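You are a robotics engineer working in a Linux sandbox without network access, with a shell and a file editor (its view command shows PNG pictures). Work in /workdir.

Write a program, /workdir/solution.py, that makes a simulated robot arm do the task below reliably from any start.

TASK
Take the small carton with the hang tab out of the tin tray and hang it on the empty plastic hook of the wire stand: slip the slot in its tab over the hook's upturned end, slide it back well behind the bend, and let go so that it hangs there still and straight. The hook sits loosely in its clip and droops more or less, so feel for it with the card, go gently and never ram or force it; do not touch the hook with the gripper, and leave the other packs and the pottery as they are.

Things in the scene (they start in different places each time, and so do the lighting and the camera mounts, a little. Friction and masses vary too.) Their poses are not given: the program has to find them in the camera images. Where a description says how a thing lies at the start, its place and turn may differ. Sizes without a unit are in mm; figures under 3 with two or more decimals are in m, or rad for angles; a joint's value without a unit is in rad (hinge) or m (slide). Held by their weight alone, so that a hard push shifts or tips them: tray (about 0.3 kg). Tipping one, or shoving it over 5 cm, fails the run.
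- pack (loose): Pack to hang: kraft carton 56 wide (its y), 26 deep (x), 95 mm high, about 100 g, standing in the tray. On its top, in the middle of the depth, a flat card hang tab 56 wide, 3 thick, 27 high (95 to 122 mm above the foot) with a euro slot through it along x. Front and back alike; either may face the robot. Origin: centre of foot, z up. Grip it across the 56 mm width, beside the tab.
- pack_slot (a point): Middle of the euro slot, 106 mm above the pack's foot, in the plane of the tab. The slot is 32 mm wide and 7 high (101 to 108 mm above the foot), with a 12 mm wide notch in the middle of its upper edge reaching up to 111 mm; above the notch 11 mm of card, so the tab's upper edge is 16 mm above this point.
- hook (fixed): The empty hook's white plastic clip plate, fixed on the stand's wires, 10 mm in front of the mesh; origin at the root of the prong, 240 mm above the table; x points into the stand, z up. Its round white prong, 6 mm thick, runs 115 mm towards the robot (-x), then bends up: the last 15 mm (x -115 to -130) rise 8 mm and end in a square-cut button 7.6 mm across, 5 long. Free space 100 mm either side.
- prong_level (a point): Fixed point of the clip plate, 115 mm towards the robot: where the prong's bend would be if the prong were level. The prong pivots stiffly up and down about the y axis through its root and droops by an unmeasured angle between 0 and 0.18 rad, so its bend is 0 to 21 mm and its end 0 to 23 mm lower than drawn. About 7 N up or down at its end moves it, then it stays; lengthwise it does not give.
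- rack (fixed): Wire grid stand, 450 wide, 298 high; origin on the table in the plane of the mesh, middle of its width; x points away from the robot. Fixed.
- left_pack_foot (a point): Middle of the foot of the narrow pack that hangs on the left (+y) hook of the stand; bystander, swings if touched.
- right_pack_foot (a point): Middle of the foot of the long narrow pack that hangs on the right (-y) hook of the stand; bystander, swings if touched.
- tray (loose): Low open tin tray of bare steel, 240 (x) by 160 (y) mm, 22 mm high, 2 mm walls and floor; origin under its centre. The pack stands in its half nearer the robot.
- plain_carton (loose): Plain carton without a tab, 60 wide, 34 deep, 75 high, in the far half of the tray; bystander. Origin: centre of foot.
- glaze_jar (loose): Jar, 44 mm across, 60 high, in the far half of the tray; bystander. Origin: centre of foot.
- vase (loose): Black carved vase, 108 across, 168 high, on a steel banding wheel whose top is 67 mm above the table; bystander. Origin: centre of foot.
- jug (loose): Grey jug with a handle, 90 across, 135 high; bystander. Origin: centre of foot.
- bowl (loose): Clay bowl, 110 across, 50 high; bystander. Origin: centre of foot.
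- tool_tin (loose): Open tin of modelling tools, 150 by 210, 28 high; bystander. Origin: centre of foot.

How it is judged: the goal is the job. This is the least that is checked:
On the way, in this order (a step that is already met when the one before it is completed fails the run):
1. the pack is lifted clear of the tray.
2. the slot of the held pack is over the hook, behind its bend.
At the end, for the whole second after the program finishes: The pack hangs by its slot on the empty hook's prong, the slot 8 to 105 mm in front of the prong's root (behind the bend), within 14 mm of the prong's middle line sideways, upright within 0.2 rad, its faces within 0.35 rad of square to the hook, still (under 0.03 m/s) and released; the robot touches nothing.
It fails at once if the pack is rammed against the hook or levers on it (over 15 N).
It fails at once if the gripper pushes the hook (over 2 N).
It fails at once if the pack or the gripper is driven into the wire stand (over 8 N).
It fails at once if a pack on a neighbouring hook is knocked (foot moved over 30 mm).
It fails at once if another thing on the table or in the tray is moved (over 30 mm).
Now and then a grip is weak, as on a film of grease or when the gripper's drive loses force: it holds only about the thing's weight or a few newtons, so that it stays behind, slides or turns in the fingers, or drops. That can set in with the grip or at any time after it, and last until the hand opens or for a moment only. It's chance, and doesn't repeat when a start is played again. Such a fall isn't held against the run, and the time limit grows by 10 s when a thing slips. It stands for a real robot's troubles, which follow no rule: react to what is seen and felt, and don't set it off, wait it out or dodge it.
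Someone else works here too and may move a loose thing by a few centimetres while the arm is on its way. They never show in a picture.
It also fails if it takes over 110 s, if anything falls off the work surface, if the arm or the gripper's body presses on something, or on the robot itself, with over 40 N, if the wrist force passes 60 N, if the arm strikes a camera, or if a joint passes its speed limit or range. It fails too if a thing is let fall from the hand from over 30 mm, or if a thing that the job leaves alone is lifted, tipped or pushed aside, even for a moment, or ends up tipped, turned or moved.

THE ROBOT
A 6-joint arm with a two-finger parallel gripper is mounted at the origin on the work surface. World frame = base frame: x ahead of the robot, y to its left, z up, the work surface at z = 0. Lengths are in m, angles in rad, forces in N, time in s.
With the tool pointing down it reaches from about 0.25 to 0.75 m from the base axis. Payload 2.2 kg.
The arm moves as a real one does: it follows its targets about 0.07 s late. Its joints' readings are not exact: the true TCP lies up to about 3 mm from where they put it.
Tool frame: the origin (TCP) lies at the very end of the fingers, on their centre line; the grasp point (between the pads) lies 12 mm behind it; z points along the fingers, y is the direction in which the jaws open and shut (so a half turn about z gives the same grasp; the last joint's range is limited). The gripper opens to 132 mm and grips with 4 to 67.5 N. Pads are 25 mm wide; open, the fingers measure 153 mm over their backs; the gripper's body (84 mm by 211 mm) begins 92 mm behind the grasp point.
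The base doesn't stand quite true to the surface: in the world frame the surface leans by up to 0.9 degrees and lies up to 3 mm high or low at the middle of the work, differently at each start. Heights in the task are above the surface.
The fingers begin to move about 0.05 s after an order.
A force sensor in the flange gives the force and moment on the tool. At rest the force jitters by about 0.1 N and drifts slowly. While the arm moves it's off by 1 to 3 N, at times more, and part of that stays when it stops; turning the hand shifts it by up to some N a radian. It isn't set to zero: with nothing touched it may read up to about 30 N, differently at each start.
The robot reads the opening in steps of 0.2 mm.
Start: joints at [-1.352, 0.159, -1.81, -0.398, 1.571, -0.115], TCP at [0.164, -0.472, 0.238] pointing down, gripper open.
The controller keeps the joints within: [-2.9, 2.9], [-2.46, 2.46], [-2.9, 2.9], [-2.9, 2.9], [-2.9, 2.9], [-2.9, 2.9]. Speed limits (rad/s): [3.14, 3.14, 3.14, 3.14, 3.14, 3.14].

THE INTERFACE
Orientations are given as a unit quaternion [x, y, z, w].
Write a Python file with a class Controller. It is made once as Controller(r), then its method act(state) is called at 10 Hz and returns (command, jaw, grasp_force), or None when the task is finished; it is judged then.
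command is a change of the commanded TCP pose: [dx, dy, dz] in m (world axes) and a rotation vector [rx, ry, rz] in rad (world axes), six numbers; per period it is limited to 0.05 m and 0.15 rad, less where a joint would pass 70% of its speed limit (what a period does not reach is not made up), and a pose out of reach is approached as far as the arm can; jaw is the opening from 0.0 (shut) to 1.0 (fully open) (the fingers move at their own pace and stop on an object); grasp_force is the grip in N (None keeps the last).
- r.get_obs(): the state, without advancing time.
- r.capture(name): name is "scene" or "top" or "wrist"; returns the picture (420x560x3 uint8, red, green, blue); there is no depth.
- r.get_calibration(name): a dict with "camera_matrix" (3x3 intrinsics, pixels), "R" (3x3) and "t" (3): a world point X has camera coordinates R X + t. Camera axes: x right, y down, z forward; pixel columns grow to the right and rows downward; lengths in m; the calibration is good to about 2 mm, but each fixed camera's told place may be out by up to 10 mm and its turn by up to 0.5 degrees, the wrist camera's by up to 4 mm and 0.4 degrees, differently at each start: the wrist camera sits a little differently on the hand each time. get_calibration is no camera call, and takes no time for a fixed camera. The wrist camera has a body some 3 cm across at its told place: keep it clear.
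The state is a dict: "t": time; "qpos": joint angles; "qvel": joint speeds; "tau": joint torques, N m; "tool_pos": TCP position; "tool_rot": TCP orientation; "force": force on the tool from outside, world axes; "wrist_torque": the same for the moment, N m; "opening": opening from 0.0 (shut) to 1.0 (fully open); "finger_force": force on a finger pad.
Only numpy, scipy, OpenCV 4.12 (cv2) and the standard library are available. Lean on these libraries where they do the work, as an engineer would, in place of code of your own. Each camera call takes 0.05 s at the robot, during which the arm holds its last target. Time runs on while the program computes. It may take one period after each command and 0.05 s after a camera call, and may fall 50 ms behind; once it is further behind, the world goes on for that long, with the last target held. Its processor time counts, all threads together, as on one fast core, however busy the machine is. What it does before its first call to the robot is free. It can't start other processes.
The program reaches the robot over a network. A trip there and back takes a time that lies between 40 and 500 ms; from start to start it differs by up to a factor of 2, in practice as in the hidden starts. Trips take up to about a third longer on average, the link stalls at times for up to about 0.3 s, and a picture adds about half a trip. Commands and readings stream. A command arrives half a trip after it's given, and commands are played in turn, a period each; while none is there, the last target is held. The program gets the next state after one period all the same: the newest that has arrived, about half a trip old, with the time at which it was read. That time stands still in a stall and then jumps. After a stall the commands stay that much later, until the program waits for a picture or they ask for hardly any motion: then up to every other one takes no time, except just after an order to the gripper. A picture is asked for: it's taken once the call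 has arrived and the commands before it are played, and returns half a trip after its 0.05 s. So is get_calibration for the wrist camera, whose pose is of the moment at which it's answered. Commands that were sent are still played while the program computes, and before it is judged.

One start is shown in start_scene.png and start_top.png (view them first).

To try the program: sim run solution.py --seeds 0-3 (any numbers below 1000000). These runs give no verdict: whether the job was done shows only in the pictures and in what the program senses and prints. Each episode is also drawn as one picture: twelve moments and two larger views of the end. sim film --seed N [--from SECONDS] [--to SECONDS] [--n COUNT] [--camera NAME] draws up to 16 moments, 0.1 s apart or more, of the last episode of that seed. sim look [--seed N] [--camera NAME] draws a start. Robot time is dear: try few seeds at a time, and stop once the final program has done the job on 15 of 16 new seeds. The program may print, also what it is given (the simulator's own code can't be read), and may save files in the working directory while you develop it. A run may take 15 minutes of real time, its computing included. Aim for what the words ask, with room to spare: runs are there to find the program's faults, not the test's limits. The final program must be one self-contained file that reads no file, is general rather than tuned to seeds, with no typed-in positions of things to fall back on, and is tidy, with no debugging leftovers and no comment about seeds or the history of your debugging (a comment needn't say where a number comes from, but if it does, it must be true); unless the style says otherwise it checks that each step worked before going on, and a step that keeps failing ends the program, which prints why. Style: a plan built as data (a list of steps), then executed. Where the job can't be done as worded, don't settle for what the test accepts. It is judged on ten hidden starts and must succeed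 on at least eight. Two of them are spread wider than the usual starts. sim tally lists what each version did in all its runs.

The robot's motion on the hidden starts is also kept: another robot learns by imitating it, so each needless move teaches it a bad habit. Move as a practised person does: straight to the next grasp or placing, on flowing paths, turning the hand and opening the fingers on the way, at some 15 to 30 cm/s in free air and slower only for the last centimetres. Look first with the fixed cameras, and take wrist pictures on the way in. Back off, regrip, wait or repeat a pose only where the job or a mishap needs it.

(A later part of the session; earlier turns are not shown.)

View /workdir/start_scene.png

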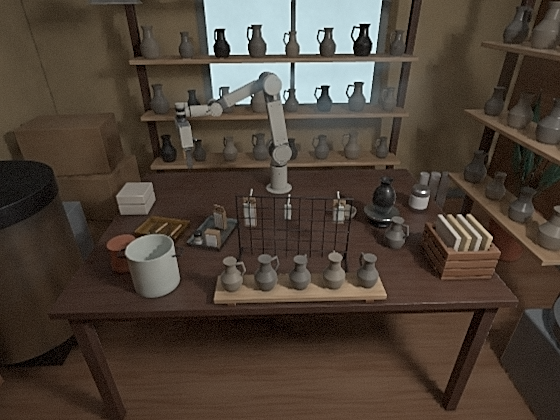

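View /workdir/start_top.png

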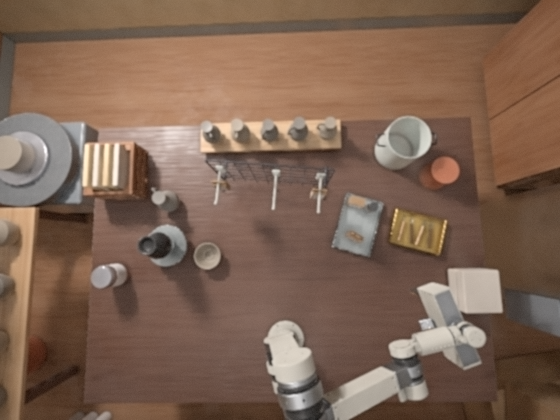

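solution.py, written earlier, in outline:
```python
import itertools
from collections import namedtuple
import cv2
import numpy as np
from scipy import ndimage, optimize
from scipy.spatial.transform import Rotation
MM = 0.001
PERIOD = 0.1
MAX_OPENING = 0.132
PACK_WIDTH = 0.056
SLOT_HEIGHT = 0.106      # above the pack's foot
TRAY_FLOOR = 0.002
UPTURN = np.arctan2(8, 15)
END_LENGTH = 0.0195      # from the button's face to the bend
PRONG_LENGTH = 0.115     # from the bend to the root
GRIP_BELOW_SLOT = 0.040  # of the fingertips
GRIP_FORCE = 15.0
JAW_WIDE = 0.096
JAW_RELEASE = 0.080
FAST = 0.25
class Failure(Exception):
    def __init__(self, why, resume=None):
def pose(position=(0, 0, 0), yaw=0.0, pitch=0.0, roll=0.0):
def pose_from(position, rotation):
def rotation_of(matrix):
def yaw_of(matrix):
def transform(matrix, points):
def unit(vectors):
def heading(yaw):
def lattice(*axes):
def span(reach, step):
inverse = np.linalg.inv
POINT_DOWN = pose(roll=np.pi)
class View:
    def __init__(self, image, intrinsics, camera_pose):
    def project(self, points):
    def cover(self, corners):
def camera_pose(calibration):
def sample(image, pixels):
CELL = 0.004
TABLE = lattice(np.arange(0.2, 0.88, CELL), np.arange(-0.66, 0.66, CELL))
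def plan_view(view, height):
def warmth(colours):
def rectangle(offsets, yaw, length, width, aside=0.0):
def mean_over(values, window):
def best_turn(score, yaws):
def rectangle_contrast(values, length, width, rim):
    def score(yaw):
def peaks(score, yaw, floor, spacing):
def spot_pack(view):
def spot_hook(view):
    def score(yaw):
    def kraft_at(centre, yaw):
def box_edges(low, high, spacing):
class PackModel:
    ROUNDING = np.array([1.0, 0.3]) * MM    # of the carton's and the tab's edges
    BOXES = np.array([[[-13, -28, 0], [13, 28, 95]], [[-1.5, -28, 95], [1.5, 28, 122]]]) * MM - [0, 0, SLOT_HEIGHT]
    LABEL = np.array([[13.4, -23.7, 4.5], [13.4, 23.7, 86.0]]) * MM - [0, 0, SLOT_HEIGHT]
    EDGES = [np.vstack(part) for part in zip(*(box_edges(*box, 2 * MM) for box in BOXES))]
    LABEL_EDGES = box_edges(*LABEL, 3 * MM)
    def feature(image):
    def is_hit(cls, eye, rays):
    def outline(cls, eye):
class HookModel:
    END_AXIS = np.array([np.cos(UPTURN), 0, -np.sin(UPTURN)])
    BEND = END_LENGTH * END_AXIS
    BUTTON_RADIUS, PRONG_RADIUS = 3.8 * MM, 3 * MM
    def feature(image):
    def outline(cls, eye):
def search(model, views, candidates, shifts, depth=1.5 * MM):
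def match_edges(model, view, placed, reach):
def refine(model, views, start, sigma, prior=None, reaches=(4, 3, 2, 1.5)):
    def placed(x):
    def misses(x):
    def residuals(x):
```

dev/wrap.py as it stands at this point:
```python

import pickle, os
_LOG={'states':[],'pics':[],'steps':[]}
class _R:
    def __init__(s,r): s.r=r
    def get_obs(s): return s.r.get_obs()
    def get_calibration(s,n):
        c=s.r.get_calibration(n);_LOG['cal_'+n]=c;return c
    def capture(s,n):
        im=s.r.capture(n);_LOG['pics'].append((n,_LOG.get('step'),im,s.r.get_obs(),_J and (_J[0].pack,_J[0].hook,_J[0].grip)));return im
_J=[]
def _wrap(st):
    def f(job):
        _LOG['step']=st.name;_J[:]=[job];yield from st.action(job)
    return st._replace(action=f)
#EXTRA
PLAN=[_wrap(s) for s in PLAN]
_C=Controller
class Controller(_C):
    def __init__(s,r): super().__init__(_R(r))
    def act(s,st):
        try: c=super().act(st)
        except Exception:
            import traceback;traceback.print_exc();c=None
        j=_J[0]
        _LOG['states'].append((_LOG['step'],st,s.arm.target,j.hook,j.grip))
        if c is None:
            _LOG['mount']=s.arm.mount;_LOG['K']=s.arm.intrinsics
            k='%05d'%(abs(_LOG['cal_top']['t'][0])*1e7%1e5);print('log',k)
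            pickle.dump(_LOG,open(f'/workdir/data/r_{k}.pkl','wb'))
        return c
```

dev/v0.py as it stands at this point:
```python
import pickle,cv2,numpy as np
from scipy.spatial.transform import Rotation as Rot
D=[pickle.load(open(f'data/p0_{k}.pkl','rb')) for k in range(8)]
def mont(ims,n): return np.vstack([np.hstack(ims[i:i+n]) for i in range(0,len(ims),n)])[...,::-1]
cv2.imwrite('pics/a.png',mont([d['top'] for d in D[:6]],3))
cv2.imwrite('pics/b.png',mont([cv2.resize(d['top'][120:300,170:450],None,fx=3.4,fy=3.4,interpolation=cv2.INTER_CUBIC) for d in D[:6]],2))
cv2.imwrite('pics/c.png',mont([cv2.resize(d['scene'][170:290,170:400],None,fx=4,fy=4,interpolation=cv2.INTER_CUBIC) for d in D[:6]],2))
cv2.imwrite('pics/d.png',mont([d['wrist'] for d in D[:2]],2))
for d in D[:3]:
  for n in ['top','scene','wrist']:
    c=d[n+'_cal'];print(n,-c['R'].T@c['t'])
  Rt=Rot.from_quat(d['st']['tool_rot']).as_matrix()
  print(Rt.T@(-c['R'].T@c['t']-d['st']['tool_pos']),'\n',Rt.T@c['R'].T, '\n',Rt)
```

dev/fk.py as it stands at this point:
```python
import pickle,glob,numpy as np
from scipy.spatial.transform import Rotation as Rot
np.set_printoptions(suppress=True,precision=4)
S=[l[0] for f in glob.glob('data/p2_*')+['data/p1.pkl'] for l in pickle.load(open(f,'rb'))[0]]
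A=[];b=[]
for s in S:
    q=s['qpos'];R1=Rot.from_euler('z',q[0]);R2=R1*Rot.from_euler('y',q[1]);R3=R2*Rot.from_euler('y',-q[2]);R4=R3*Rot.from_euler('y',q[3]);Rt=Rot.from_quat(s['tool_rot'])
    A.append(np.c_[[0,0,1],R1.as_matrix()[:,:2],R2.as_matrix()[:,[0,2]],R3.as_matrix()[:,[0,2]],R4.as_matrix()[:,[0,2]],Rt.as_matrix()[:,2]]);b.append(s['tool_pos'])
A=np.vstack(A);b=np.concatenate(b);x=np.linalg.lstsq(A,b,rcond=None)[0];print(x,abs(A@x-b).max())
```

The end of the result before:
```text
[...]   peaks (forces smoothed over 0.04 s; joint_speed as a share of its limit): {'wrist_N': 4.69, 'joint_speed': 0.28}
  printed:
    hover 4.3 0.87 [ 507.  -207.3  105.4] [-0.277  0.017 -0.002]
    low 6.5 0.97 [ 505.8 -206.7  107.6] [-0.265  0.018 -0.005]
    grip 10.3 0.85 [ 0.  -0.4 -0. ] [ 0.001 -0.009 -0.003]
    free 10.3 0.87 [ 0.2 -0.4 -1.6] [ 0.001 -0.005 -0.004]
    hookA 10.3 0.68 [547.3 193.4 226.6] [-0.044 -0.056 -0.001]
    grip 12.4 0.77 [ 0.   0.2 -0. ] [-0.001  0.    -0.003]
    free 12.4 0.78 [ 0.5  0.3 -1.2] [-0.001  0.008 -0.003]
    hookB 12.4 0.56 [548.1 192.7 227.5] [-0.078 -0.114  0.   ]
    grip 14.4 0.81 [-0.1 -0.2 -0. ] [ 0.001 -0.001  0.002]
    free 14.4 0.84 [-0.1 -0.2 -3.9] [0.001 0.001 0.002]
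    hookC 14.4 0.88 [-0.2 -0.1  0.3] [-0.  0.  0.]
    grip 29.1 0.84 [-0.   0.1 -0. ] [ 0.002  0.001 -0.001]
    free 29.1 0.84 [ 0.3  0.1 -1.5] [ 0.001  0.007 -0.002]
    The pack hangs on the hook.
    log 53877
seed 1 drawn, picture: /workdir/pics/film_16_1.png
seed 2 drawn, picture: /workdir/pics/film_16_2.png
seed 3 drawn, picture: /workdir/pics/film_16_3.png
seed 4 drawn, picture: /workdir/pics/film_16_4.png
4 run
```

```bash
cd /workdir; cat > dev/rp.py <<'E'
import sys;sys.path.insert(0,'/workdir')
from solution import *
import pickle,glob,time
np.set_printoptions(suppress=True,linewidth=200,precision=2)
def load(k): return pickle.load(open(f'/workdir/data/r_{k}.pkl','rb'))
def toolof(st): return pose_from(st['tool_pos'],Rotation.from_quat(st['tool_rot']))
def views(L):
    out=[]
    for n,step,im,st,j in L['pics']:
        if n!='wrist': continue
        T=toolof(st);v=View(im,L['K'],T@L['mount']);v.cover(transform(T,Arm.BODY))
        for side in(1,-1): v.cover(transform(T,(Arm.FINGER+[0,st['opening']*.066,0])*[1,side,1]))
        v.step,v.st,v.tool,v.before=step,st,T,j
        v.after=next(((s[3],s[4]) for s in L['states'] if s[1]['t']>st['t']),L['states'][-1][3:5])
        out.append(v)
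    return out
def draw(v,items,crop=None,z=2):
    x0,y0,x1,y1=crop or (0,0,560,420)
    im=cv2.resize(v.image[y0:y1,x0:x1].astype(np.uint8),None,fx=z,fy=z,interpolation=cv2.INTER_CUBIC)
    for m,p,c in items:
        if p is None: continue
        P=m.outline(transform(inverse(p),v.eye))[0]
        for u in v.project(transform(p,P)):
            x,y=np.round((u-[x0,y0]+.5)*z-.5).astype(int)
            if 0<=y<im.shape[0] and 0<=x<im.shape[1]: im[y:y+1+(z>2),x:x+1+(z>2)]=c
    cv2.putText(im,'%s %.1f'%(v.step,v.st['t']),(3,14),0,.5,(255,255,0))
    return im
def sh(n,m,p): print(' ',n,np.round(m,2),(p[:3,3]*1e3).round(1),['%.3f'%a for a in rotation_of(p).as_euler('ZYX')])
def trace(L,steps,every=1):
    f0=None
    for step,st,tg,hook,grip in L['states'][::every]:
        if step not in steps: continue
        A=pose(hook[:3,3],yaw_of(hook),0.4)
        if f0 is None: f0=st['force']
        print(step,'%.2f'%st['t'],'cmd',(inverse(A)@tg@grip)[:3,3]*1e3,'meas',(inverse(A)@toolof(st)@grip)[:3,3]*1e3,'F',A[:3,:3].T@(st['force']-f0),'%.1f %.1f'%(st['finger_force'],st['opening']*132))
E
python3 - <<'E'
exec(open('dev/rp.py').read())
rows=[]
for k in('32161','46186','42704','53877'):
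    V=views(load(k))[2:5]
    rows.append(np.hstack([draw(v,[(HookModel,v.after[0],(255,0,0)),(PackModel,v.tool@v.after[1],(0,255,0))],(60,100,360,320)) for v in V]))
cv2.imwrite('pics/a.png',np.vstack(rows)[...,::-1])
trace(load('46186'),['thread']);trace(load('42704'),['thread']);trace(load('53877'),['thread','gauge','slide'])
E
```

View /workdir/pics/a.png

```text
thread 13.51 cmd [-6.64 -0.14  0.17] meas [-6.95 -0.59  0.94] F [0. 0. 0.] 15.0 55.7
thread 14.17 cmd [-6.4  -0.09  0.11] meas [-6.95 -0.63  0.95] F [ 0.03 -0.19 -0.14] 15.0 55.7
thread 14.26 cmd [-5.92  0.01 -0.02] meas [-6.94 -0.62  0.95] F [ 0.09 -0.17 -0.05] 15.0 55.7
thread 14.36 cmd [-5.41  0.13 -0.15] meas [-6.95 -0.63  0.96] F [-0.11 -0.2   0.05] 15.0 55.7
thread 14.46 cmd [-4.91  0.24 -0.28] meas [-6.94 -0.63  0.94] F [0.03 0.1  0.03] 15.0 55.7
thread 14.55 cmd [-4.4   0.35 -0.41] meas [-6.94 -0.63  0.95] F [ 0.05 -0.08 -0.28] 15.0 55.7
thread 14.65 cmd [-3.88  0.45 -0.53] meas [-6.94 -0.63  0.94] F [ 0.15 -0.31 -0.03] 15.0 55.7
thread 14.77 cmd [-3.33  0.48 -0.59] meas [-6.94 -0.62  0.95] F [ 0.15 -0.21 -0.08] 15.0 55.7
thread 14.87 cmd [-2.74  0.49 -0.62] meas [-6.37 -0.54  1.4 ] F [ 0.14 -0.2   0.05] 15.0 55.7
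thread 14.96 cmd [-2.16  0.49 -0.65] meas [-5.32 -0.41  1.43] F [-0.1  -0.11 -0.21] 15.0 55.7
thread 15.05 cmd [-1.58  0.49 -0.68] meas [-4.49 -0.31  1.4 ] F [0.09 0.26 0.  ] 15.0 55.7
thread 15.16 cmd [-0.99  0.49 -0.71] meas [-3.78 -0.23  1.34] F [-0.4   0.43 -0.13] 15.0 55.7
thread 15.26 cmd [-0.41  0.49 -0.74] meas [-3.34 -0.21  0.75] F [-0.26  0.28 -0.24] 15.0 55.7
thread 15.36 cmd [ 0.17  0.49 -0.77] meas [-2.98 -0.2  -0.11] F [-0.08  0.5   0.22] 15.0 55.7
thread 15.46 cmd [ 0.76  0.48 -0.8 ] meas [-2.63 -0.25 -0.96] F [-0.53  0.32  0.52] 15.0 55.7
thread 15.56 cmd [ 1.34  0.48 -0.83] meas [-2.22 -0.27 -1.6 ] F [-0.3   0.19 -0.36] 15.0 55.7
thread 15.66 cmd [ 1.92  0.48 -0.86] meas [-1.45 -0.17 -1.43] F [-1.02  0.18 -2.27] 15.0 55.7
thread 15.76 cmd [ 1.72  0.47 -0.83] meas [-0.72 -0.07 -1.37] F [-1.87  0.3  -3.82] 15.0 55.7
thread 15.84 cmd [-0.06  0.38 -0.59] meas [-0.16  0.01 -1.34] F [-2.81  0.02 -5.42] 15.0 55.7
thread 15.97 cmd [-2.53  0.24 -0.25] meas [ 0.67  0.12 -1.3 ] F [-2.51 -0.08 -6.94] 15.0 55.7
thread 16.07 cmd [-5.01  0.11  0.08] meas [ 1.3   0.19 -1.32] F [-3.22  0.19 -7.03] 15.0 55.7
thread 16.17 cmd [-6.79  0.01  0.32] meas [ 1.68  0.23 -1.35] F [-2.19  0.07 -6.97] 15.0 55.7
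thread 16.25 cmd [-6.99  0.    0.35] meas [ 1.68  0.23 -1.34] F [-1.73  0.26 -7.11] 15.0 55.7
thread 16.37 cmd [-6.99  0.    0.35] meas [ 1.52  0.21 -1.2 ] F [ 1.09  0.26 -8.12] 15.0 55.7
thread 13.38 cmd [-6.67 -0.08 -0.39] meas [-7.02 -0.82  0.37] F [0. 0. 0.] 15.0 55.7
thread 13.99 cmd [-6.39  0.   -0.44] meas [-7.03 -0.81  0.37] F [-0.09  0.04  0.11] 15.0 55.7
thread 14.07 cmd [-5.86  0.15 -0.54] meas [-7.02 -0.81  0.38] F [-0.11  0.24 -0.24] 15.0 55.7
thread 14.19 cmd [-5.3   0.3  -0.64] meas [-7.03 -0.82  0.37] F [-0.08  0.33 -0.04] 15.0 55.7
thread 14.30 cmd [-4.73  0.46 -0.74] meas [-7.03 -0.82  0.38] F [-0.09  0.08 -0.03] 15.0 55.7
thread 14.40 cmd [-4.17  0.61 -0.84] meas [-7.03 -0.82  0.38] F [-0.01  0.06 -0.21] 15.0 55.7
thread 14.50 cmd [-3.6   0.72 -0.9 ] meas [-6.84 -0.84  0.67] F [-0.16  0.54  0.13] 15.0 55.7
thread 14.60 cmd [-3.    0.73 -0.89] meas [-6.2  -0.88  0.62] F [-0.59  0.26 -0.2 ] 15.0 55.7
thread 14.70 cmd [-2.4   0.73 -0.87] meas [-5.62 -0.85  0.22] F [-0.61  0.57 -0.15] 15.0 55.7
thread 14.80 cmd [-1.81  0.73 -0.85] meas [-5.07 -0.83 -0.04] F [-0.39  0.18 -0.12] 15.0 55.7
thread 14.89 cmd [-1.21  0.73 -0.82] meas [-4.56 -0.87 -0.17] F [-0.54  0.39 -0.04] 15.0 55.7
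thread 15.00 cmd [-0.61  0.73 -0.8 ] meas [-3.89 -0.91 -0.19] F [-0.48  0.27 -0.22] 15.0 55.7
thread 15.10 cmd [-0.01  0.73 -0.77] meas [-3.18 -0.97 -0.09] F [-0.62 -0.25  0.15] 15.0 55.7
thread 15.20 cmd [ 0.58  0.73 -0.75] meas [-2.47 -1.02  0.02] F [-0.22 -0.16  0.31] 15.0 55.7
thread 15.30 cmd [ 0.27  0.7  -0.73] meas [-2.03 -0.99 -0.02] F [-4.91 -0.6   1.06] 15.0 55.7
thread 15.39 cmd [-1.85  0.5  -0.6 ] meas [-1.85 -0.71 -0.05] F [-7.33 -1.86  1.46] 15.0 55.7
thread 15.50 cmd [-4.56  0.24 -0.43] meas [-1.59 -0.65 -0.11] F [-9.96 -2.16  2.  ] 15.0 55.7
thread 15.58 cmd [-6.68  0.03 -0.3 ] meas [-1.2  -0.65 -0.13] F [-9.69 -2.01  1.49] 15.0 55.7
thread 15.70 cmd [-6.99 -0.   -0.28] meas [-0.73 -0.66 -0.13] F [-9.48 -2.2   2.03] 15.0 55.7
thread 15.79 cmd [-6.99 -0.   -0.28] meas [-0.73 -0.66 -0.14] F [-9.6  -2.06  2.02] 15.0 55.7
thread 13.84 cmd [-6.76 -0.14 -0.32] meas [-6.69 -0.35  0.81] F [0. 0. 0.] 15.0 55.7
thread 14.52 cmd [-6.48 -0.09 -0.38] meas [-7.05 -0.49  0.5 ] F [-0.35  0.18  0.14] 15.0 55.7
thread 14.62 cmd [-5.93 -0.   -0.49] meas [-7.05 -0.5   0.49] F [-0.26  0.16  0.16] 15.0 55.7
thread 14.71 cmd [-5.34  0.09 -0.62] meas [-7.06 -0.49  0.5 ] F [-0.2   0.22 -0.02] 15.0 55.7
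thread 14.81 cmd [-4.76  0.19 -0.74] meas [-7.06 -0.5   0.49] F [-0.28  0.21  0.08] 15.0 55.7
thread 14.91 cmd [-4.17  0.28 -0.85] meas [-7.09 -0.51  0.47] F [-0.02  0.02 -0.24] 15.0 55.7
thread 15.00 cmd [-3.58  0.33 -0.91] meas [-6.86 -0.55  0.73] F [-0.24 -0.15 -0.09] 15.0 55.7
thread 15.12 cmd [-2.99  0.34 -0.91] meas [-6.02 -0.44  0.63] F [-0.27  0.   -0.03] 15.0 55.7
thread 15.21 cmd [-2.4   0.34 -0.89] meas [-5.43 -0.4   0.31] F [ 0.07 -0.15  0.07] 15.0 55.7
thread 15.32 cmd [-1.81  0.34 -0.88] meas [-4.76 -0.34  0.1 ] F [ 0.17 -0.05 -0.04] 15.0 55.7
thread 15.41 cmd [-1.21  0.34 -0.86] meas [-4.21 -0.26  0.01] F [-0.5  -0.12  0.17] 15.0 55.7
thread 15.50 cmd [-0.62  0.34 -0.85] meas [-3.69 -0.17 -0.05] F [-0.51  0.06  0.01] 15.0 55.7
thread 15.61 cmd [-0.03  0.34 -0.84] meas [-3.1  -0.04 -0.05] F [-0.42  0.02  0.14] 15.0 55.7
thread 15.71 cmd [ 0.57  0.34 -0.82] meas [-2.56  0.08 -0.06] F [-0.58 -0.36  0.18] 15.0 55.7
thread 15.81 cmd [ 1.16  0.34 -0.81] meas [-2.01  0.2  -0.05] F [-0.85 -0.05  0.28] 15.0 55.7
thread 15.90 cmd [ 1.75  0.34 -0.79] meas [-1.53  0.31 -0.09] F [-0.73 -0.31  0.25] 15.0 55.7
thread 16.01 cmd [ 2.35  0.34 -0.78] meas [-0.87  0.19 -0.14] F [-0.58 -0.27 -0.44] 15.0 55.7
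thread 16.12 cmd [ 2.94  0.34 -0.76] meas [-0.11 -0.14 -0.15] F [-0.5   0.05 -0.56] 15.0 55.7
thread 16.21 cmd [ 3.53  0.34 -0.75] meas [ 0.46 -0.21 -0.13] F [-1.51 -0.05 -1.18] 15.0 55.7
thread 16.32 cmd [ 4.13  0.34 -0.73] meas [ 1.1  -0.26 -0.11] F [-1.02 -0.57 -1.32] 15.0 55.7
thread 16.42 cmd [ 4.72  0.34 -0.72] meas [ 1.7  -0.21 -0.08] F [-1.4  -0.27 -1.1 ] 15.0 55.7
thread 16.52 cmd [ 5.31  0.34 -0.71] meas [ 2.29 -0.17 -0.03] F [-1.16 -0.28 -1.14] 15.0 55.7
thread 16.61 cmd [ 5.9   0.34 -0.69] meas [ 2.83 -0.14  0.  ] F [-0.63 -0.18 -1.08] 15.0 55.7
thread 16.71 cmd [ 6.5   0.34 -0.68] meas [ 3.36 -0.12  0.03] F [-0.8   0.01 -0.92] 15.0 55.7
thread 16.82 cmd [ 7.09  0.34 -0.66] meas [ 3.97 -0.11  0.09] F [-1.1  -0.08 -1.  ] 15.0 55.7
thread 16.90 cmd [ 7.68  0.34 -0.65] meas [ 4.48 -0.11  0.14] F [-1.1  -0.29 -1.07] 15.0 55.7
thread 17.02 cmd [ 8.28  0.34 -0.63] meas [ 5.21 -0.11  0.23] F [-0.73 -0.12 -0.86] 15.0 55.7
thread 17.12 cmd [ 8.84  0.34 -0.62] meas [ 5.88 -0.11  0.39] F [-1.21 -0.21 -0.18] 15.0 55.7
thread 17.21 cmd [ 9.13  0.34 -0.61] meas [ 6.55 -0.09  0.63] F [-0.8  -0.17  0.03] 15.0 55.7
thread 17.31 cmd [ 9.16  0.34 -0.61] meas [ 6.98 -0.14  0.45] F [-0.89 -0.15 -0.13] 15.0 55.7
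gauge 17.40 cmd [ 9.16  0.34 -0.61] meas [ 7.48 -0.14  0.31] F [-0.41 -0.02  0.25] 15.0 55.7
gauge 17.51 cmd [ 9.16  0.34 -0.61] meas [ 8.12 -0.12  0.28] F [-0.35  0.23  0.35] 15.0 55.7
gauge 17.61 cmd [ 9.16  0.34 -0.61] meas [ 8.62 -0.11  0.27] F [-0.24  0.12  0.4 ] 15.0 55.7
gauge 17.72 cmd [ 9.16  0.34 -0.61] meas [ 8.89 -0.11  0.24] F [-0.28  0.36  0.34] 15.0 55.7
gauge 17.82 cmd [ 9.16  0.34 -0.61] meas [ 8.89 -0.12  0.23] F [-0.13  0.28  0.1 ] 15.0 55.7
gauge 17.92 cmd [ 9.16  0.34 -0.61] meas [ 8.9  -0.12  0.22] F [-0.22  0.24  0.31] 15.0 55.7
gauge 18.02 cmd [ 9.16  0.34 -0.41] meas [ 8.9  -0.12  0.23] F [-0.18  0.53  0.09] 15.0 55.7
gauge 18.12 cmd [ 9.16  0.34 -0.21] meas [ 8.9  -0.11  0.22] F [-0.18  0.25  0.04] 15.0 55.7
gauge 18.21 cmd [ 9.16  0.34 -0.01] meas [ 8.89 -0.12  0.23] F [-0.36  0.2   0.22] 15.0 55.7
gauge 18.31 cmd [9.16 0.34 0.19] meas [ 8.89 -0.12  0.23] F [-0.11  0.34  0.12] 15.0 55.7
gauge 18.42 cmd [9.16 0.34 0.39] meas [ 8.89 -0.12  0.23] F [-0.29  0.27  0.13] 15.0 55.7
gauge 18.51 cmd [9.16 0.34 0.59] meas [ 8.79 -0.14  0.26] F [-0.01  0.01  0.12] 15.0 55.7
gauge 18.61 cmd [9.16 0.34 0.79] meas [ 8.81 -0.08  0.77] F [-0.35 -0.03  0.02] 15.0 55.7
gauge 18.72 cmd [9.16 0.34 0.99] meas [ 8.77 -0.06  1.03] F [-0.32  0.07 -0.49] 15.0 55.7
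gauge 18.79 cmd [9.16 0.34 1.19] meas [ 8.72 -0.08  1.11] F [-0.2   0.15 -1.03] 15.0 55.7
gauge 18.90 cmd [9.16 0.34 1.07] meas [ 8.65 -0.08  1.25] F [ 0.19 -0.26 -1.96] 15.0 55.7
gauge 18.99 cmd [9.16 0.34 0.29] meas [ 8.77 -0.05  1.16] F [-0.33 -0.31 -0.84] 15.0 55.7
gauge 19.10 cmd [ 9.16  0.34 -0.49] meas [ 8.79 -0.04  1.25] F [-0.12 -0.34 -1.48] 15.0 55.7
gauge 19.22 cmd [ 9.16  0.34 -0.61] meas [ 8.75 -0.04  1.35] F [ 0.05 -0.33 -2.66] 15.0 55.7
gauge 19.32 cmd [ 9.16  0.34 -0.61] meas [ 8.74 -0.08  1.42] F [ 0.25  0.09 -3.23] 15.0 55.7
gauge 19.41 cmd [ 9.16  0.34 -0.61] meas [ 8.74 -0.08  1.42] F [ 0.32 -0.03 -3.16] 15.0 55.7
gauge 19.51 cmd [ 9.16  0.34 -0.61] meas [ 8.74 -0.08  1.41] F [ 0.04 -0.03 -3.2 ] 15.0 55.7
gauge 19.61 cmd [ 9.16  0.34 -0.61] meas [ 8.85 -0.03  1.48] F [-0.98 -0.24 -3.63] 15.0 55.7
gauge 19.69 cmd [ 9.16  0.34 -0.61] meas [9.18 0.03 1.29] F [-0.87 -0.4  -1.52] 15.0 55.7
gauge 19.82 cmd [ 9.16  0.34 -0.61] meas [9.47 0.05 0.96] F [-0.62  0.18 -0.17] 15.0 55.7
gauge 19.91 cmd [ 9.16  0.34 -0.61] meas [ 9.42 -0.01  0.55] F [-0.62  0.21 -0.08] 15.0 55.7
gauge 20.01 cmd [ 9.16  0.34 -0.61] meas [ 9.29 -0.09  0.11] F [-0.14  0.18  0.  ] 15.0 55.7
gauge 20.12 cmd [ 9.16  0.34 -0.81] meas [ 9.24 -0.13 -0.15] F [-0.46  0.37 -0.03] 15.0 55.7
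gauge 20.20 cmd [ 9.16  0.34 -1.01] meas [ 9.21 -0.14 -0.27] F [-0.34  0.2   0.17] 15.0 55.7
gauge 20.32 cmd [ 9.16  0.34 -1.21] meas [ 9.19 -0.16 -0.37] F [-0.31  0.1   0.09] 15.0 55.7
gauge 20.40 cmd [ 9.16  0.34 -1.41] meas [ 9.18 -0.18 -0.41] F [-0.25  0.25  0.03] 15.0 55.7
gauge 20.51 cmd [ 9.16  0.34 -1.61] meas [ 9.19 -0.17 -0.46] F [-0.27  0.3   0.07] 15.0 55.7
gauge 20.62 cmd [ 9.16  0.34 -1.81] meas [ 9.21 -0.21 -0.77] F [-0.1  -0.05  0.03] 15.0 55.7
gauge 20.72 cmd [ 9.16  0.34 -2.01] meas [ 9.22 -0.23 -1.07] F [-0.24 -0.12  0.17] 15.0 55.7
gauge 20.82 cmd [ 9.16  0.34 -2.21] meas [ 9.25 -0.25 -1.32] F [-0.37  0.03 -0.06] 15.0 55.7
gauge 20.92 cmd [ 9.16  0.34 -2.41] meas [ 9.28 -0.28 -1.58] F [-0.41 -0.04 -0.09] 15.0 55.7
gauge 21.01 cmd [ 9.16  0.34 -2.61] meas [ 9.09 -0.29 -1.3 ] F [-0.63  0.21 -0.21] 15.0 55.7
gauge 21.12 cmd [ 9.16  0.34 -2.81] meas [ 8.98 -0.29 -1.02] F [-0.83  0.17  0.04] 15.0 55.7
gauge 21.21 cmd [ 9.16  0.34 -3.01] meas [ 8.94 -0.32 -1.15] F [-0.81 -0.05 -0.04] 15.0 55.7
gauge 21.31 cmd [ 9.16  0.34 -3.21] meas [ 8.94 -0.34 -1.37] F [-0.68 -0.01  0.25] 15.0 55.7
gauge 21.41 cmd [ 9.16  0.34 -3.41] meas [ 8.95 -0.36 -1.57] F [-0.87  0.16  0.02] 15.0 55.7
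gauge 21.51 cmd [ 9.16  0.34 -3.61] meas [ 8.96 -0.38 -1.76] F [-0.83  0.52  0.07] 15.0 55.7
gauge 21.60 cmd [ 9.16  0.34 -3.81] meas [ 8.96 -0.4  -1.95] F [-1.04  0.08  0.25] 15.0 55.7
gauge 21.70 cmd [ 9.16  0.34 -4.01] meas [ 8.97 -0.41 -2.14] F [-0.96  0.21  0.24] 15.0 55.7
gauge 21.82 cmd [ 9.16  0.34 -4.21] meas [ 8.98 -0.44 -2.36] F [-0.81  0.3   0.4 ] 15.0 55.7
gauge 21.92 cmd [ 9.16  0.34 -4.41] meas [ 8.98 -0.44 -2.57] F [-0.87  0.12  0.45] 15.0 55.7
gauge 22.02 cmd [ 9.16  0.34 -4.61] meas [ 8.97 -0.38 -2.75] F [-0.37  0.83  0.56] 15.0 55.7
gauge 22.11 cmd [ 9.16  0.34 -4.81] meas [ 8.97 -0.4  -2.94] F [-0.42  0.41  0.28] 15.0 55.7
gauge 22.21 cmd [ 9.16  0.34 -5.01] meas [ 8.99 -0.42 -3.13] F [-0.4   0.41  0.49] 15.0 55.7
gauge 22.31 cmd [ 9.16  0.34 -5.21] meas [ 9.02 -0.42 -3.22] F [-0.48  0.66  0.78] 15.0 55.7
gauge 22.41 cmd [ 9.16  0.34 -5.41] meas [ 9.04 -0.42 -3.29] F [-0.77  0.82  1.36] 15.0 55.7
gauge 22.51 cmd [ 9.16  0.34 -5.28] meas [ 9.07 -0.42 -3.38] F [-0.93  0.53  2.11] 15.0 55.7
gauge 22.59 cmd [ 9.16  0.34 -4.47] meas [ 9.08 -0.43 -3.45] F [-0.84  0.34  2.37] 15.0 55.7
gauge 22.72 cmd [ 9.16  0.34 -3.5 ] meas [ 9.12 -0.43 -3.56] F [-1.37  0.3   3.56] 15.0 55.7
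gauge 22.82 cmd [ 9.16  0.34 -2.53] meas [ 9.14 -0.43 -3.67] F [-1.24  0.53  4.3 ] 15.0 55.7
gauge 22.91 cmd [ 9.16  0.34 -1.55] meas [ 9.14 -0.4  -3.74] F [-1.2   0.22  5.03] 15.0 55.7
gauge 23.02 cmd [ 9.16  0.34 -0.74] meas [ 9.14 -0.39 -3.73] F [-1.36  0.25  4.91] 15.0 55.7
gauge 23.11 cmd [ 9.16  0.34 -0.61] meas [ 9.14 -0.4  -3.74] F [-1.06  0.35  4.93] 15.0 55.7
gauge 23.22 cmd [ 9.16  0.34 -0.61] meas [ 8.7 -0.5 -3.6] F [0.69 0.5  2.53] 15.0 55.7
gauge 23.29 cmd [ 9.16  0.34 -0.61] meas [ 8.03 -0.6  -3.05] F [-0.61  0.37  0.13] 15.0 55.7
gauge 23.40 cmd [ 9.16  0.34 -0.61] meas [ 7.99 -0.38 -0.95] F [-0.2  -0.24 -0.36] 15.0 55.7
gauge 23.52 cmd [ 9.16  0.34 -0.61] meas [ 8.14 -0.13  1.  ] F [-0.11 -0.1  -0.12] 15.0 55.7
gauge 23.60 cmd [ 9.16  0.34 -0.61] meas [ 8.05 -0.14  1.12] F [ 0.29 -0.16 -1.2 ] 15.0 55.7
gauge 23.71 cmd [ 9.16  0.34 -0.61] meas [ 8.05 -0.14  1.18] F [ 0.05 -0.35 -1.82] 15.0 55.7
gauge 23.82 cmd [ 9.16  0.34 -0.61] meas [ 8.19 -0.1   1.13] F [-0.35 -0.31 -1.04] 15.0 55.7
gauge 23.92 cmd [ 9.16  0.34 -0.61] meas [ 8.51 -0.04  0.92] F [-0.24 -0.11 -0.23] 15.0 55.7
slide 24.02 cmd [ 9.17  0.34 -0.61] meas [ 8.67 -0.02  0.74] F [-0.36  0.02 -0.03] 15.0 55.7
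slide 24.11 cmd [ 9.38  0.34 -0.6 ] meas [ 8.74 -0.02  0.55] F [-0.31  0.06 -0.03] 15.0 55.7
slide 24.20 cmd [ 9.92  0.34 -0.56] meas [ 8.78 -0.02  0.44] F [-0.44 -0.08 -0.24] 15.0 55.7
slide 24.31 cmd [10.65  0.34 -0.52] meas [ 8.81 -0.02  0.38] F [-0.5   0.    0.05] 15.0 55.7
slide 24.40 cmd [11.4   0.34 -0.48] meas [ 8.81 -0.02  0.36] F [-0.49 -0.01  0.09] 15.0 55.7
slide 24.52 cmd [12.15  0.34 -0.44] meas [ 8.82 -0.03  0.36] F [-0.44  0.2  -0.1 ] 15.0 55.7
slide 24.62 cmd [12.9   0.34 -0.41] meas [ 9.61 -0.07  0.88] F [-0.69  0.22 -0.09] 15.0 55.7
slide 24.72 cmd [13.65  0.34 -0.39] meas [11.79 -0.11 -0.37] F [0.   0.45 0.41] 15.0 55.7
slide 24.80 cmd [14.4   0.34 -0.37] meas [12.2  -0.67 -2.05] F [-0.09  0.15 -0.22] 15.0 55.7
slide 24.90 cmd [15.15  0.34 -0.35] meas [12.53 -1.08 -1.28] F [-0.44  0.17 -0.36] 15.0 55.7
slide 25.02 cmd [15.9   0.34 -0.34] meas [13.09 -1.47  0.07] F [-0.82 -0.81  0.2 ] 15.0 55.7
slide 25.11 cmd [16.66  0.34 -0.33] meas [13.43 -1.24  0.4 ] F [-0.23 -0.45  0.13] 15.0 55.7
slide 25.21 cmd [17.41  0.34 -0.33] meas [13.84 -0.74  0.44] F [-0.34  0.57  0.14] 15.0 55.7
slide 25.31 cmd [18.16  0.34 -0.33] meas [14.4  -0.4   0.47] F [-0.89 -0.05 -0.2 ] 15.0 55.7
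slide 25.42 cmd [18.93  0.34 -0.32] meas [15.11 -0.19  0.49] F [-0.7   0.15 -0.18] 15.0 55.7
slide 25.51 cmd [19.88  0.34 -0.08] meas [15.76 -0.13  0.5 ] F [-0.7  -0.48 -0.26] 15.0 55.7
slide 25.61 cmd [21.11  0.34  0.56] meas [16.49 -0.09  0.5 ] F [-0.44  0.07 -0.  ] 15.0 55.7
slide 25.72 cmd [22.5   0.34  1.4 ] meas [17.3  -0.09  0.51] F [-0.46  0.22  0.03] 15.0 55.7
slide 25.81 cmd [23.91  0.34  2.25] meas [18.   -0.09  0.51] F [-0.97  0.02  0.28] 15.0 55.7
slide 25.92 cmd [25.32  0.34  3.1 ] meas [18.88 -0.11  0.56] F [-0.95  0.14  0.52] 15.0 55.7
slide 26.00 cmd [26.74  0.34  3.94] meas [19.7  -0.11  0.81] F [-1.66  0.38  0.35] 15.0 55.7
slide 26.12 cmd [28.15  0.34  4.77] meas [21.18 -0.11  1.6 ] F [-1.26  0.25  0.62] 15.0 55.7
slide 26.20 cmd [29.57  0.34  5.59] meas [22.35 -0.1   2.35] F [-0.82 -0.2  -0.33] 15.0 55.7
slide 26.31 cmd [30.99  0.34  6.41] meas [23.88 -0.11  3.27] F [-0.8  -0.11 -0.55] 15.0 55.7
slide 26.41 cmd [32.41  0.34  7.22] meas [25.29 -0.11  4.11] F [-1.16 -0.08 -0.61] 15.0 55.7
slide 26.52 cmd [33.83  0.34  8.02] meas [26.82 -0.11  5.  ] F [-1.73 -0.37 -0.49] 15.0 55.7
slide 26.60 cmd [35.26  0.34  8.82] meas [28.   -0.12  5.68] F [-1.01  0.16  0.27] 15.0 55.7
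slide 26.71 cmd [36.69  0.34  9.6 ] meas [29.54 -0.11  6.59] F [-0.91  0.25  0.43] 15.0 55.7
slide 26.82 cmd [38.12  0.34 10.38] meas [31.07 -0.11  7.47] F [-1.1   0.04 -0.12] 15.0 55.7
slide 26.92 cmd [39.55  0.34 11.16] meas [32.5  -0.12  8.27] F [-1.38  0.44  0.06] 15.0 55.7
slide 27.02 cmd [40.99  0.34 11.92] meas [33.92 -0.11  9.06] F [-1.15  0.07 -0.1 ] 15.0 55.7
slide 27.12 cmd [42.43  0.34 12.68] meas [35.35 -0.11  9.86] F [-1.45  0.45 -0.16] 15.0 55.7
slide 27.22 cmd [43.88  0.34 13.44] meas [36.78 -0.11 10.64] F [-1.1   0.55  0.71] 15.0 55.7
slide 27.31 cmd [45.52  0.34 14.29] meas [38.09 -0.11 11.35] F [-1.25  0.38  0.06] 15.0 55.7
slide 27.41 cmd [47.67  0.34 15.43] meas [39.53 -0.11 12.12] F [-1.32  0.31  0.15] 15.0 55.7
slide 27.52 cmd [50.23  0.34 16.8 ] meas [41.09 -0.11 12.94] F [-1.62 -0.17  0.24] 15.0 55.7
slide 27.62 cmd [52.86  0.34 18.22] meas [42.53 -0.11 13.7 ] F [-1.59 -0.5  -0.29] 15.0 55.7
slide 27.70 cmd [55.5   0.34 19.63] meas [43.73 -0.1  14.31] F [-1.68  0.18  0.23] 15.0 55.7
slide 27.80 cmd [58.14  0.34 21.05] meas [45.16 -0.11 15.36] F [-1.8   0.27 -0.42] 15.0 55.7
slide 27.91 cmd [60.78  0.34 22.46] meas [45.9  -0.12 16.68] F [-1.82  0.03 -0.06] 15.0 55.7
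slide 28.00 cmd [63.35  0.34 23.85] meas [47.63  0.53 18.68] F [-2.31 -0.42 -0.22] 15.0 55.7
slide 28.11 cmd [65.26  0.34 24.87] meas [51.33  1.83 20.98] F [-1.32  0.26 -0.29] 15.0 55.7
slide 28.21 cmd [65.98  0.34 25.26] meas [54.22  2.7  21.67] F [-1.45  0.02 -0.35] 15.0 55.7
slide 28.31 cmd [66.04  0.34 25.29] meas [57.03  2.89 22.33] F [-1.25 -0.39  0.5 ] 15.0 55.7
slide 28.42 cmd [66.04  0.34 25.29] meas [60.39  1.91 23.65] F [-1.31 -0.04  0.93] 15.0 55.7
slide 28.51 cmd [66.04  0.34 25.29] meas [63.03  1.07 24.88] F [-1.35 -0.25 -0.18] 15.0 55.7
```

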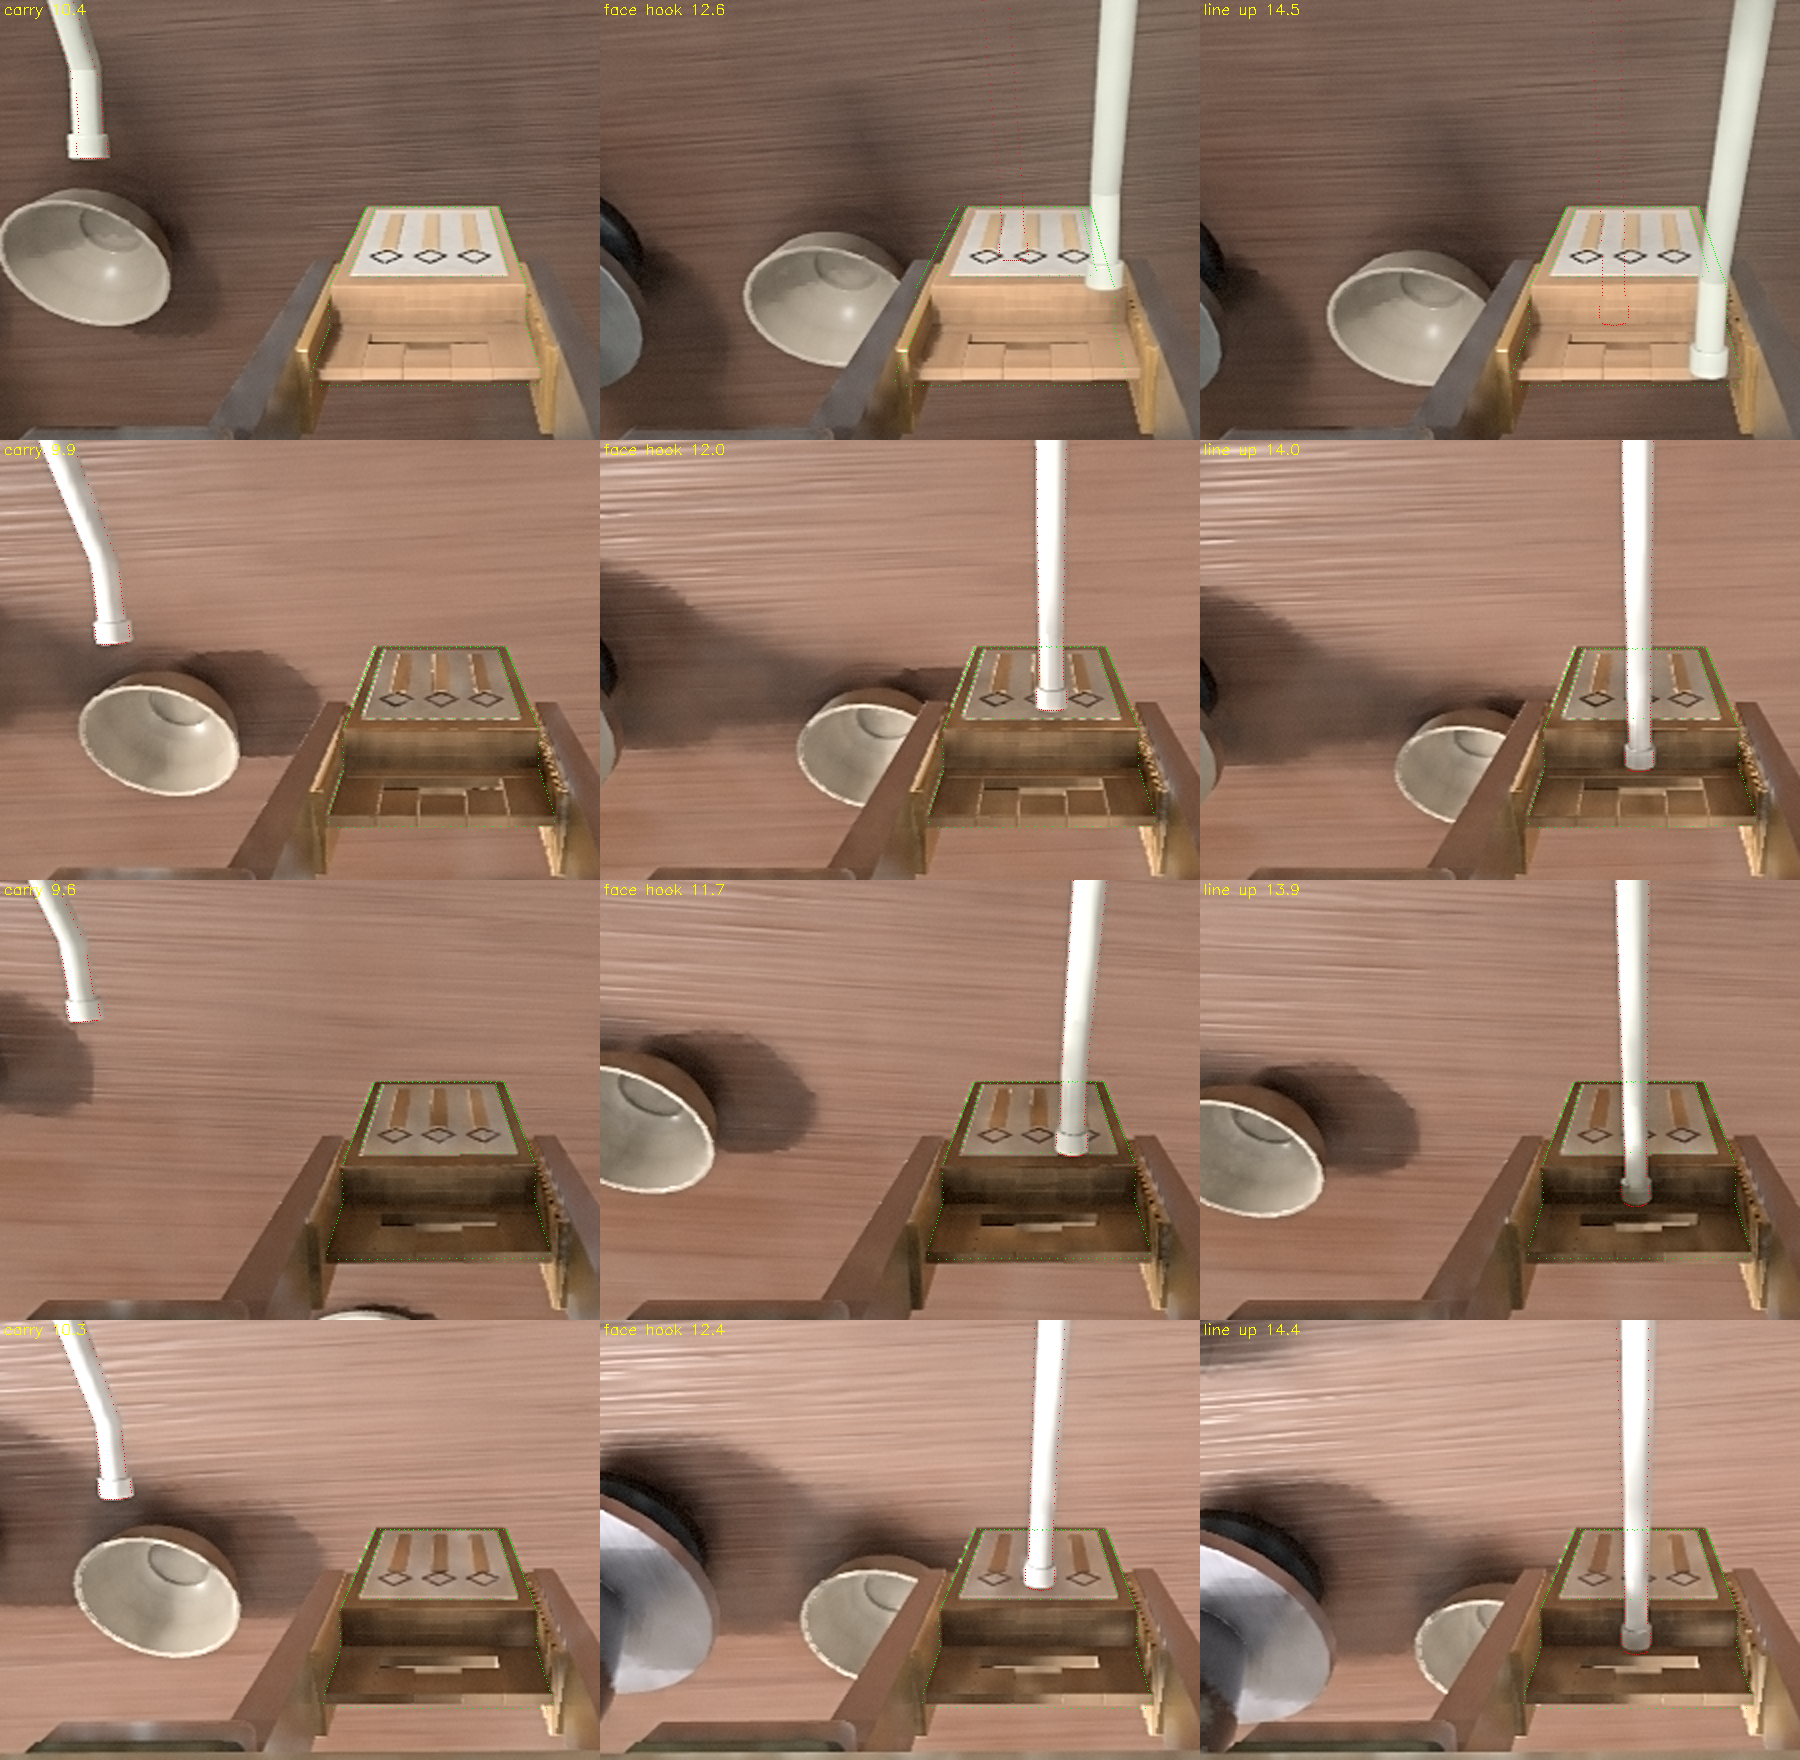

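```bash
cd /workdir; cat >> dev/rp.py <<'E'
def fk(q):
    R1=Rotation.from_euler('z',q[0]);R2=R1*Rotation.from_euler('y',q[1]);R3=R2*Rotation.from_euler('y',-q[2]);R4=R3*Rotation.from_euler('y',q[3])
    Rt=R4*Rotation.from_euler('x',S5*(q[4]-np.pi/2))
    p=np.array([0,0,.2472])+R1.apply([0,.0572,0])+R2.apply([0,0,.3709])+R3.apply([0,0,.2933])+R4.apply([0,0,.1677])
    Rt=R4*Rotation.from_euler('z',S5*(q[4]-np.pi/2))*Rotation.from_euler('y',-np.pi/2)*Rotation.from_euler('x',np.pi)*Rotation.from_euler('z',S6*q[5])
    return pose_from(p+Rt.apply([0,0,.2614]),Rt)
def ik(T,q):
    def r(q):
        A=fk(q);return np.r_[A[:3,3]-T[:3,3],(rotation_of(A)*rotation_of(T).inv()).as_rotvec()]
    return optimize.least_squares(r,q).x
E
python3 - <<'E'
exec(open('dev/rp.py').read())
L=load('46186');st=L['states'][60][1]
P=pickle.load(open('data/p1.pkl','rb'))[0][100][0]
for S5 in(1,-1):
  for S6 in (1,-1): print(S5,S6,[abs(fk(s['qpos'])-toolof(s)).max().round(4) for s in(st,P)])
E
python3 -c "import matplotlib; print(matplotlib.__version__)"
```

```text
1 1 [np.float64(0.0), np.float64(0.0001)]
1 -1 [np.float64(0.0342), np.float64(0.2571)]
-1 1 [np.float64(0.0592), np.float64(1.4226)]
-1 -1 [np.float64(0.0544), np.float64(1.4344)]
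Traceback (most recent call last):
  File "<string>", line 1, in <module>
    import matplotlib; print(matplotlib.__version__)
    ^^^^^^^^^^^^^^^^^
ModuleNotFoundError: No module named 'matplotlib'
```

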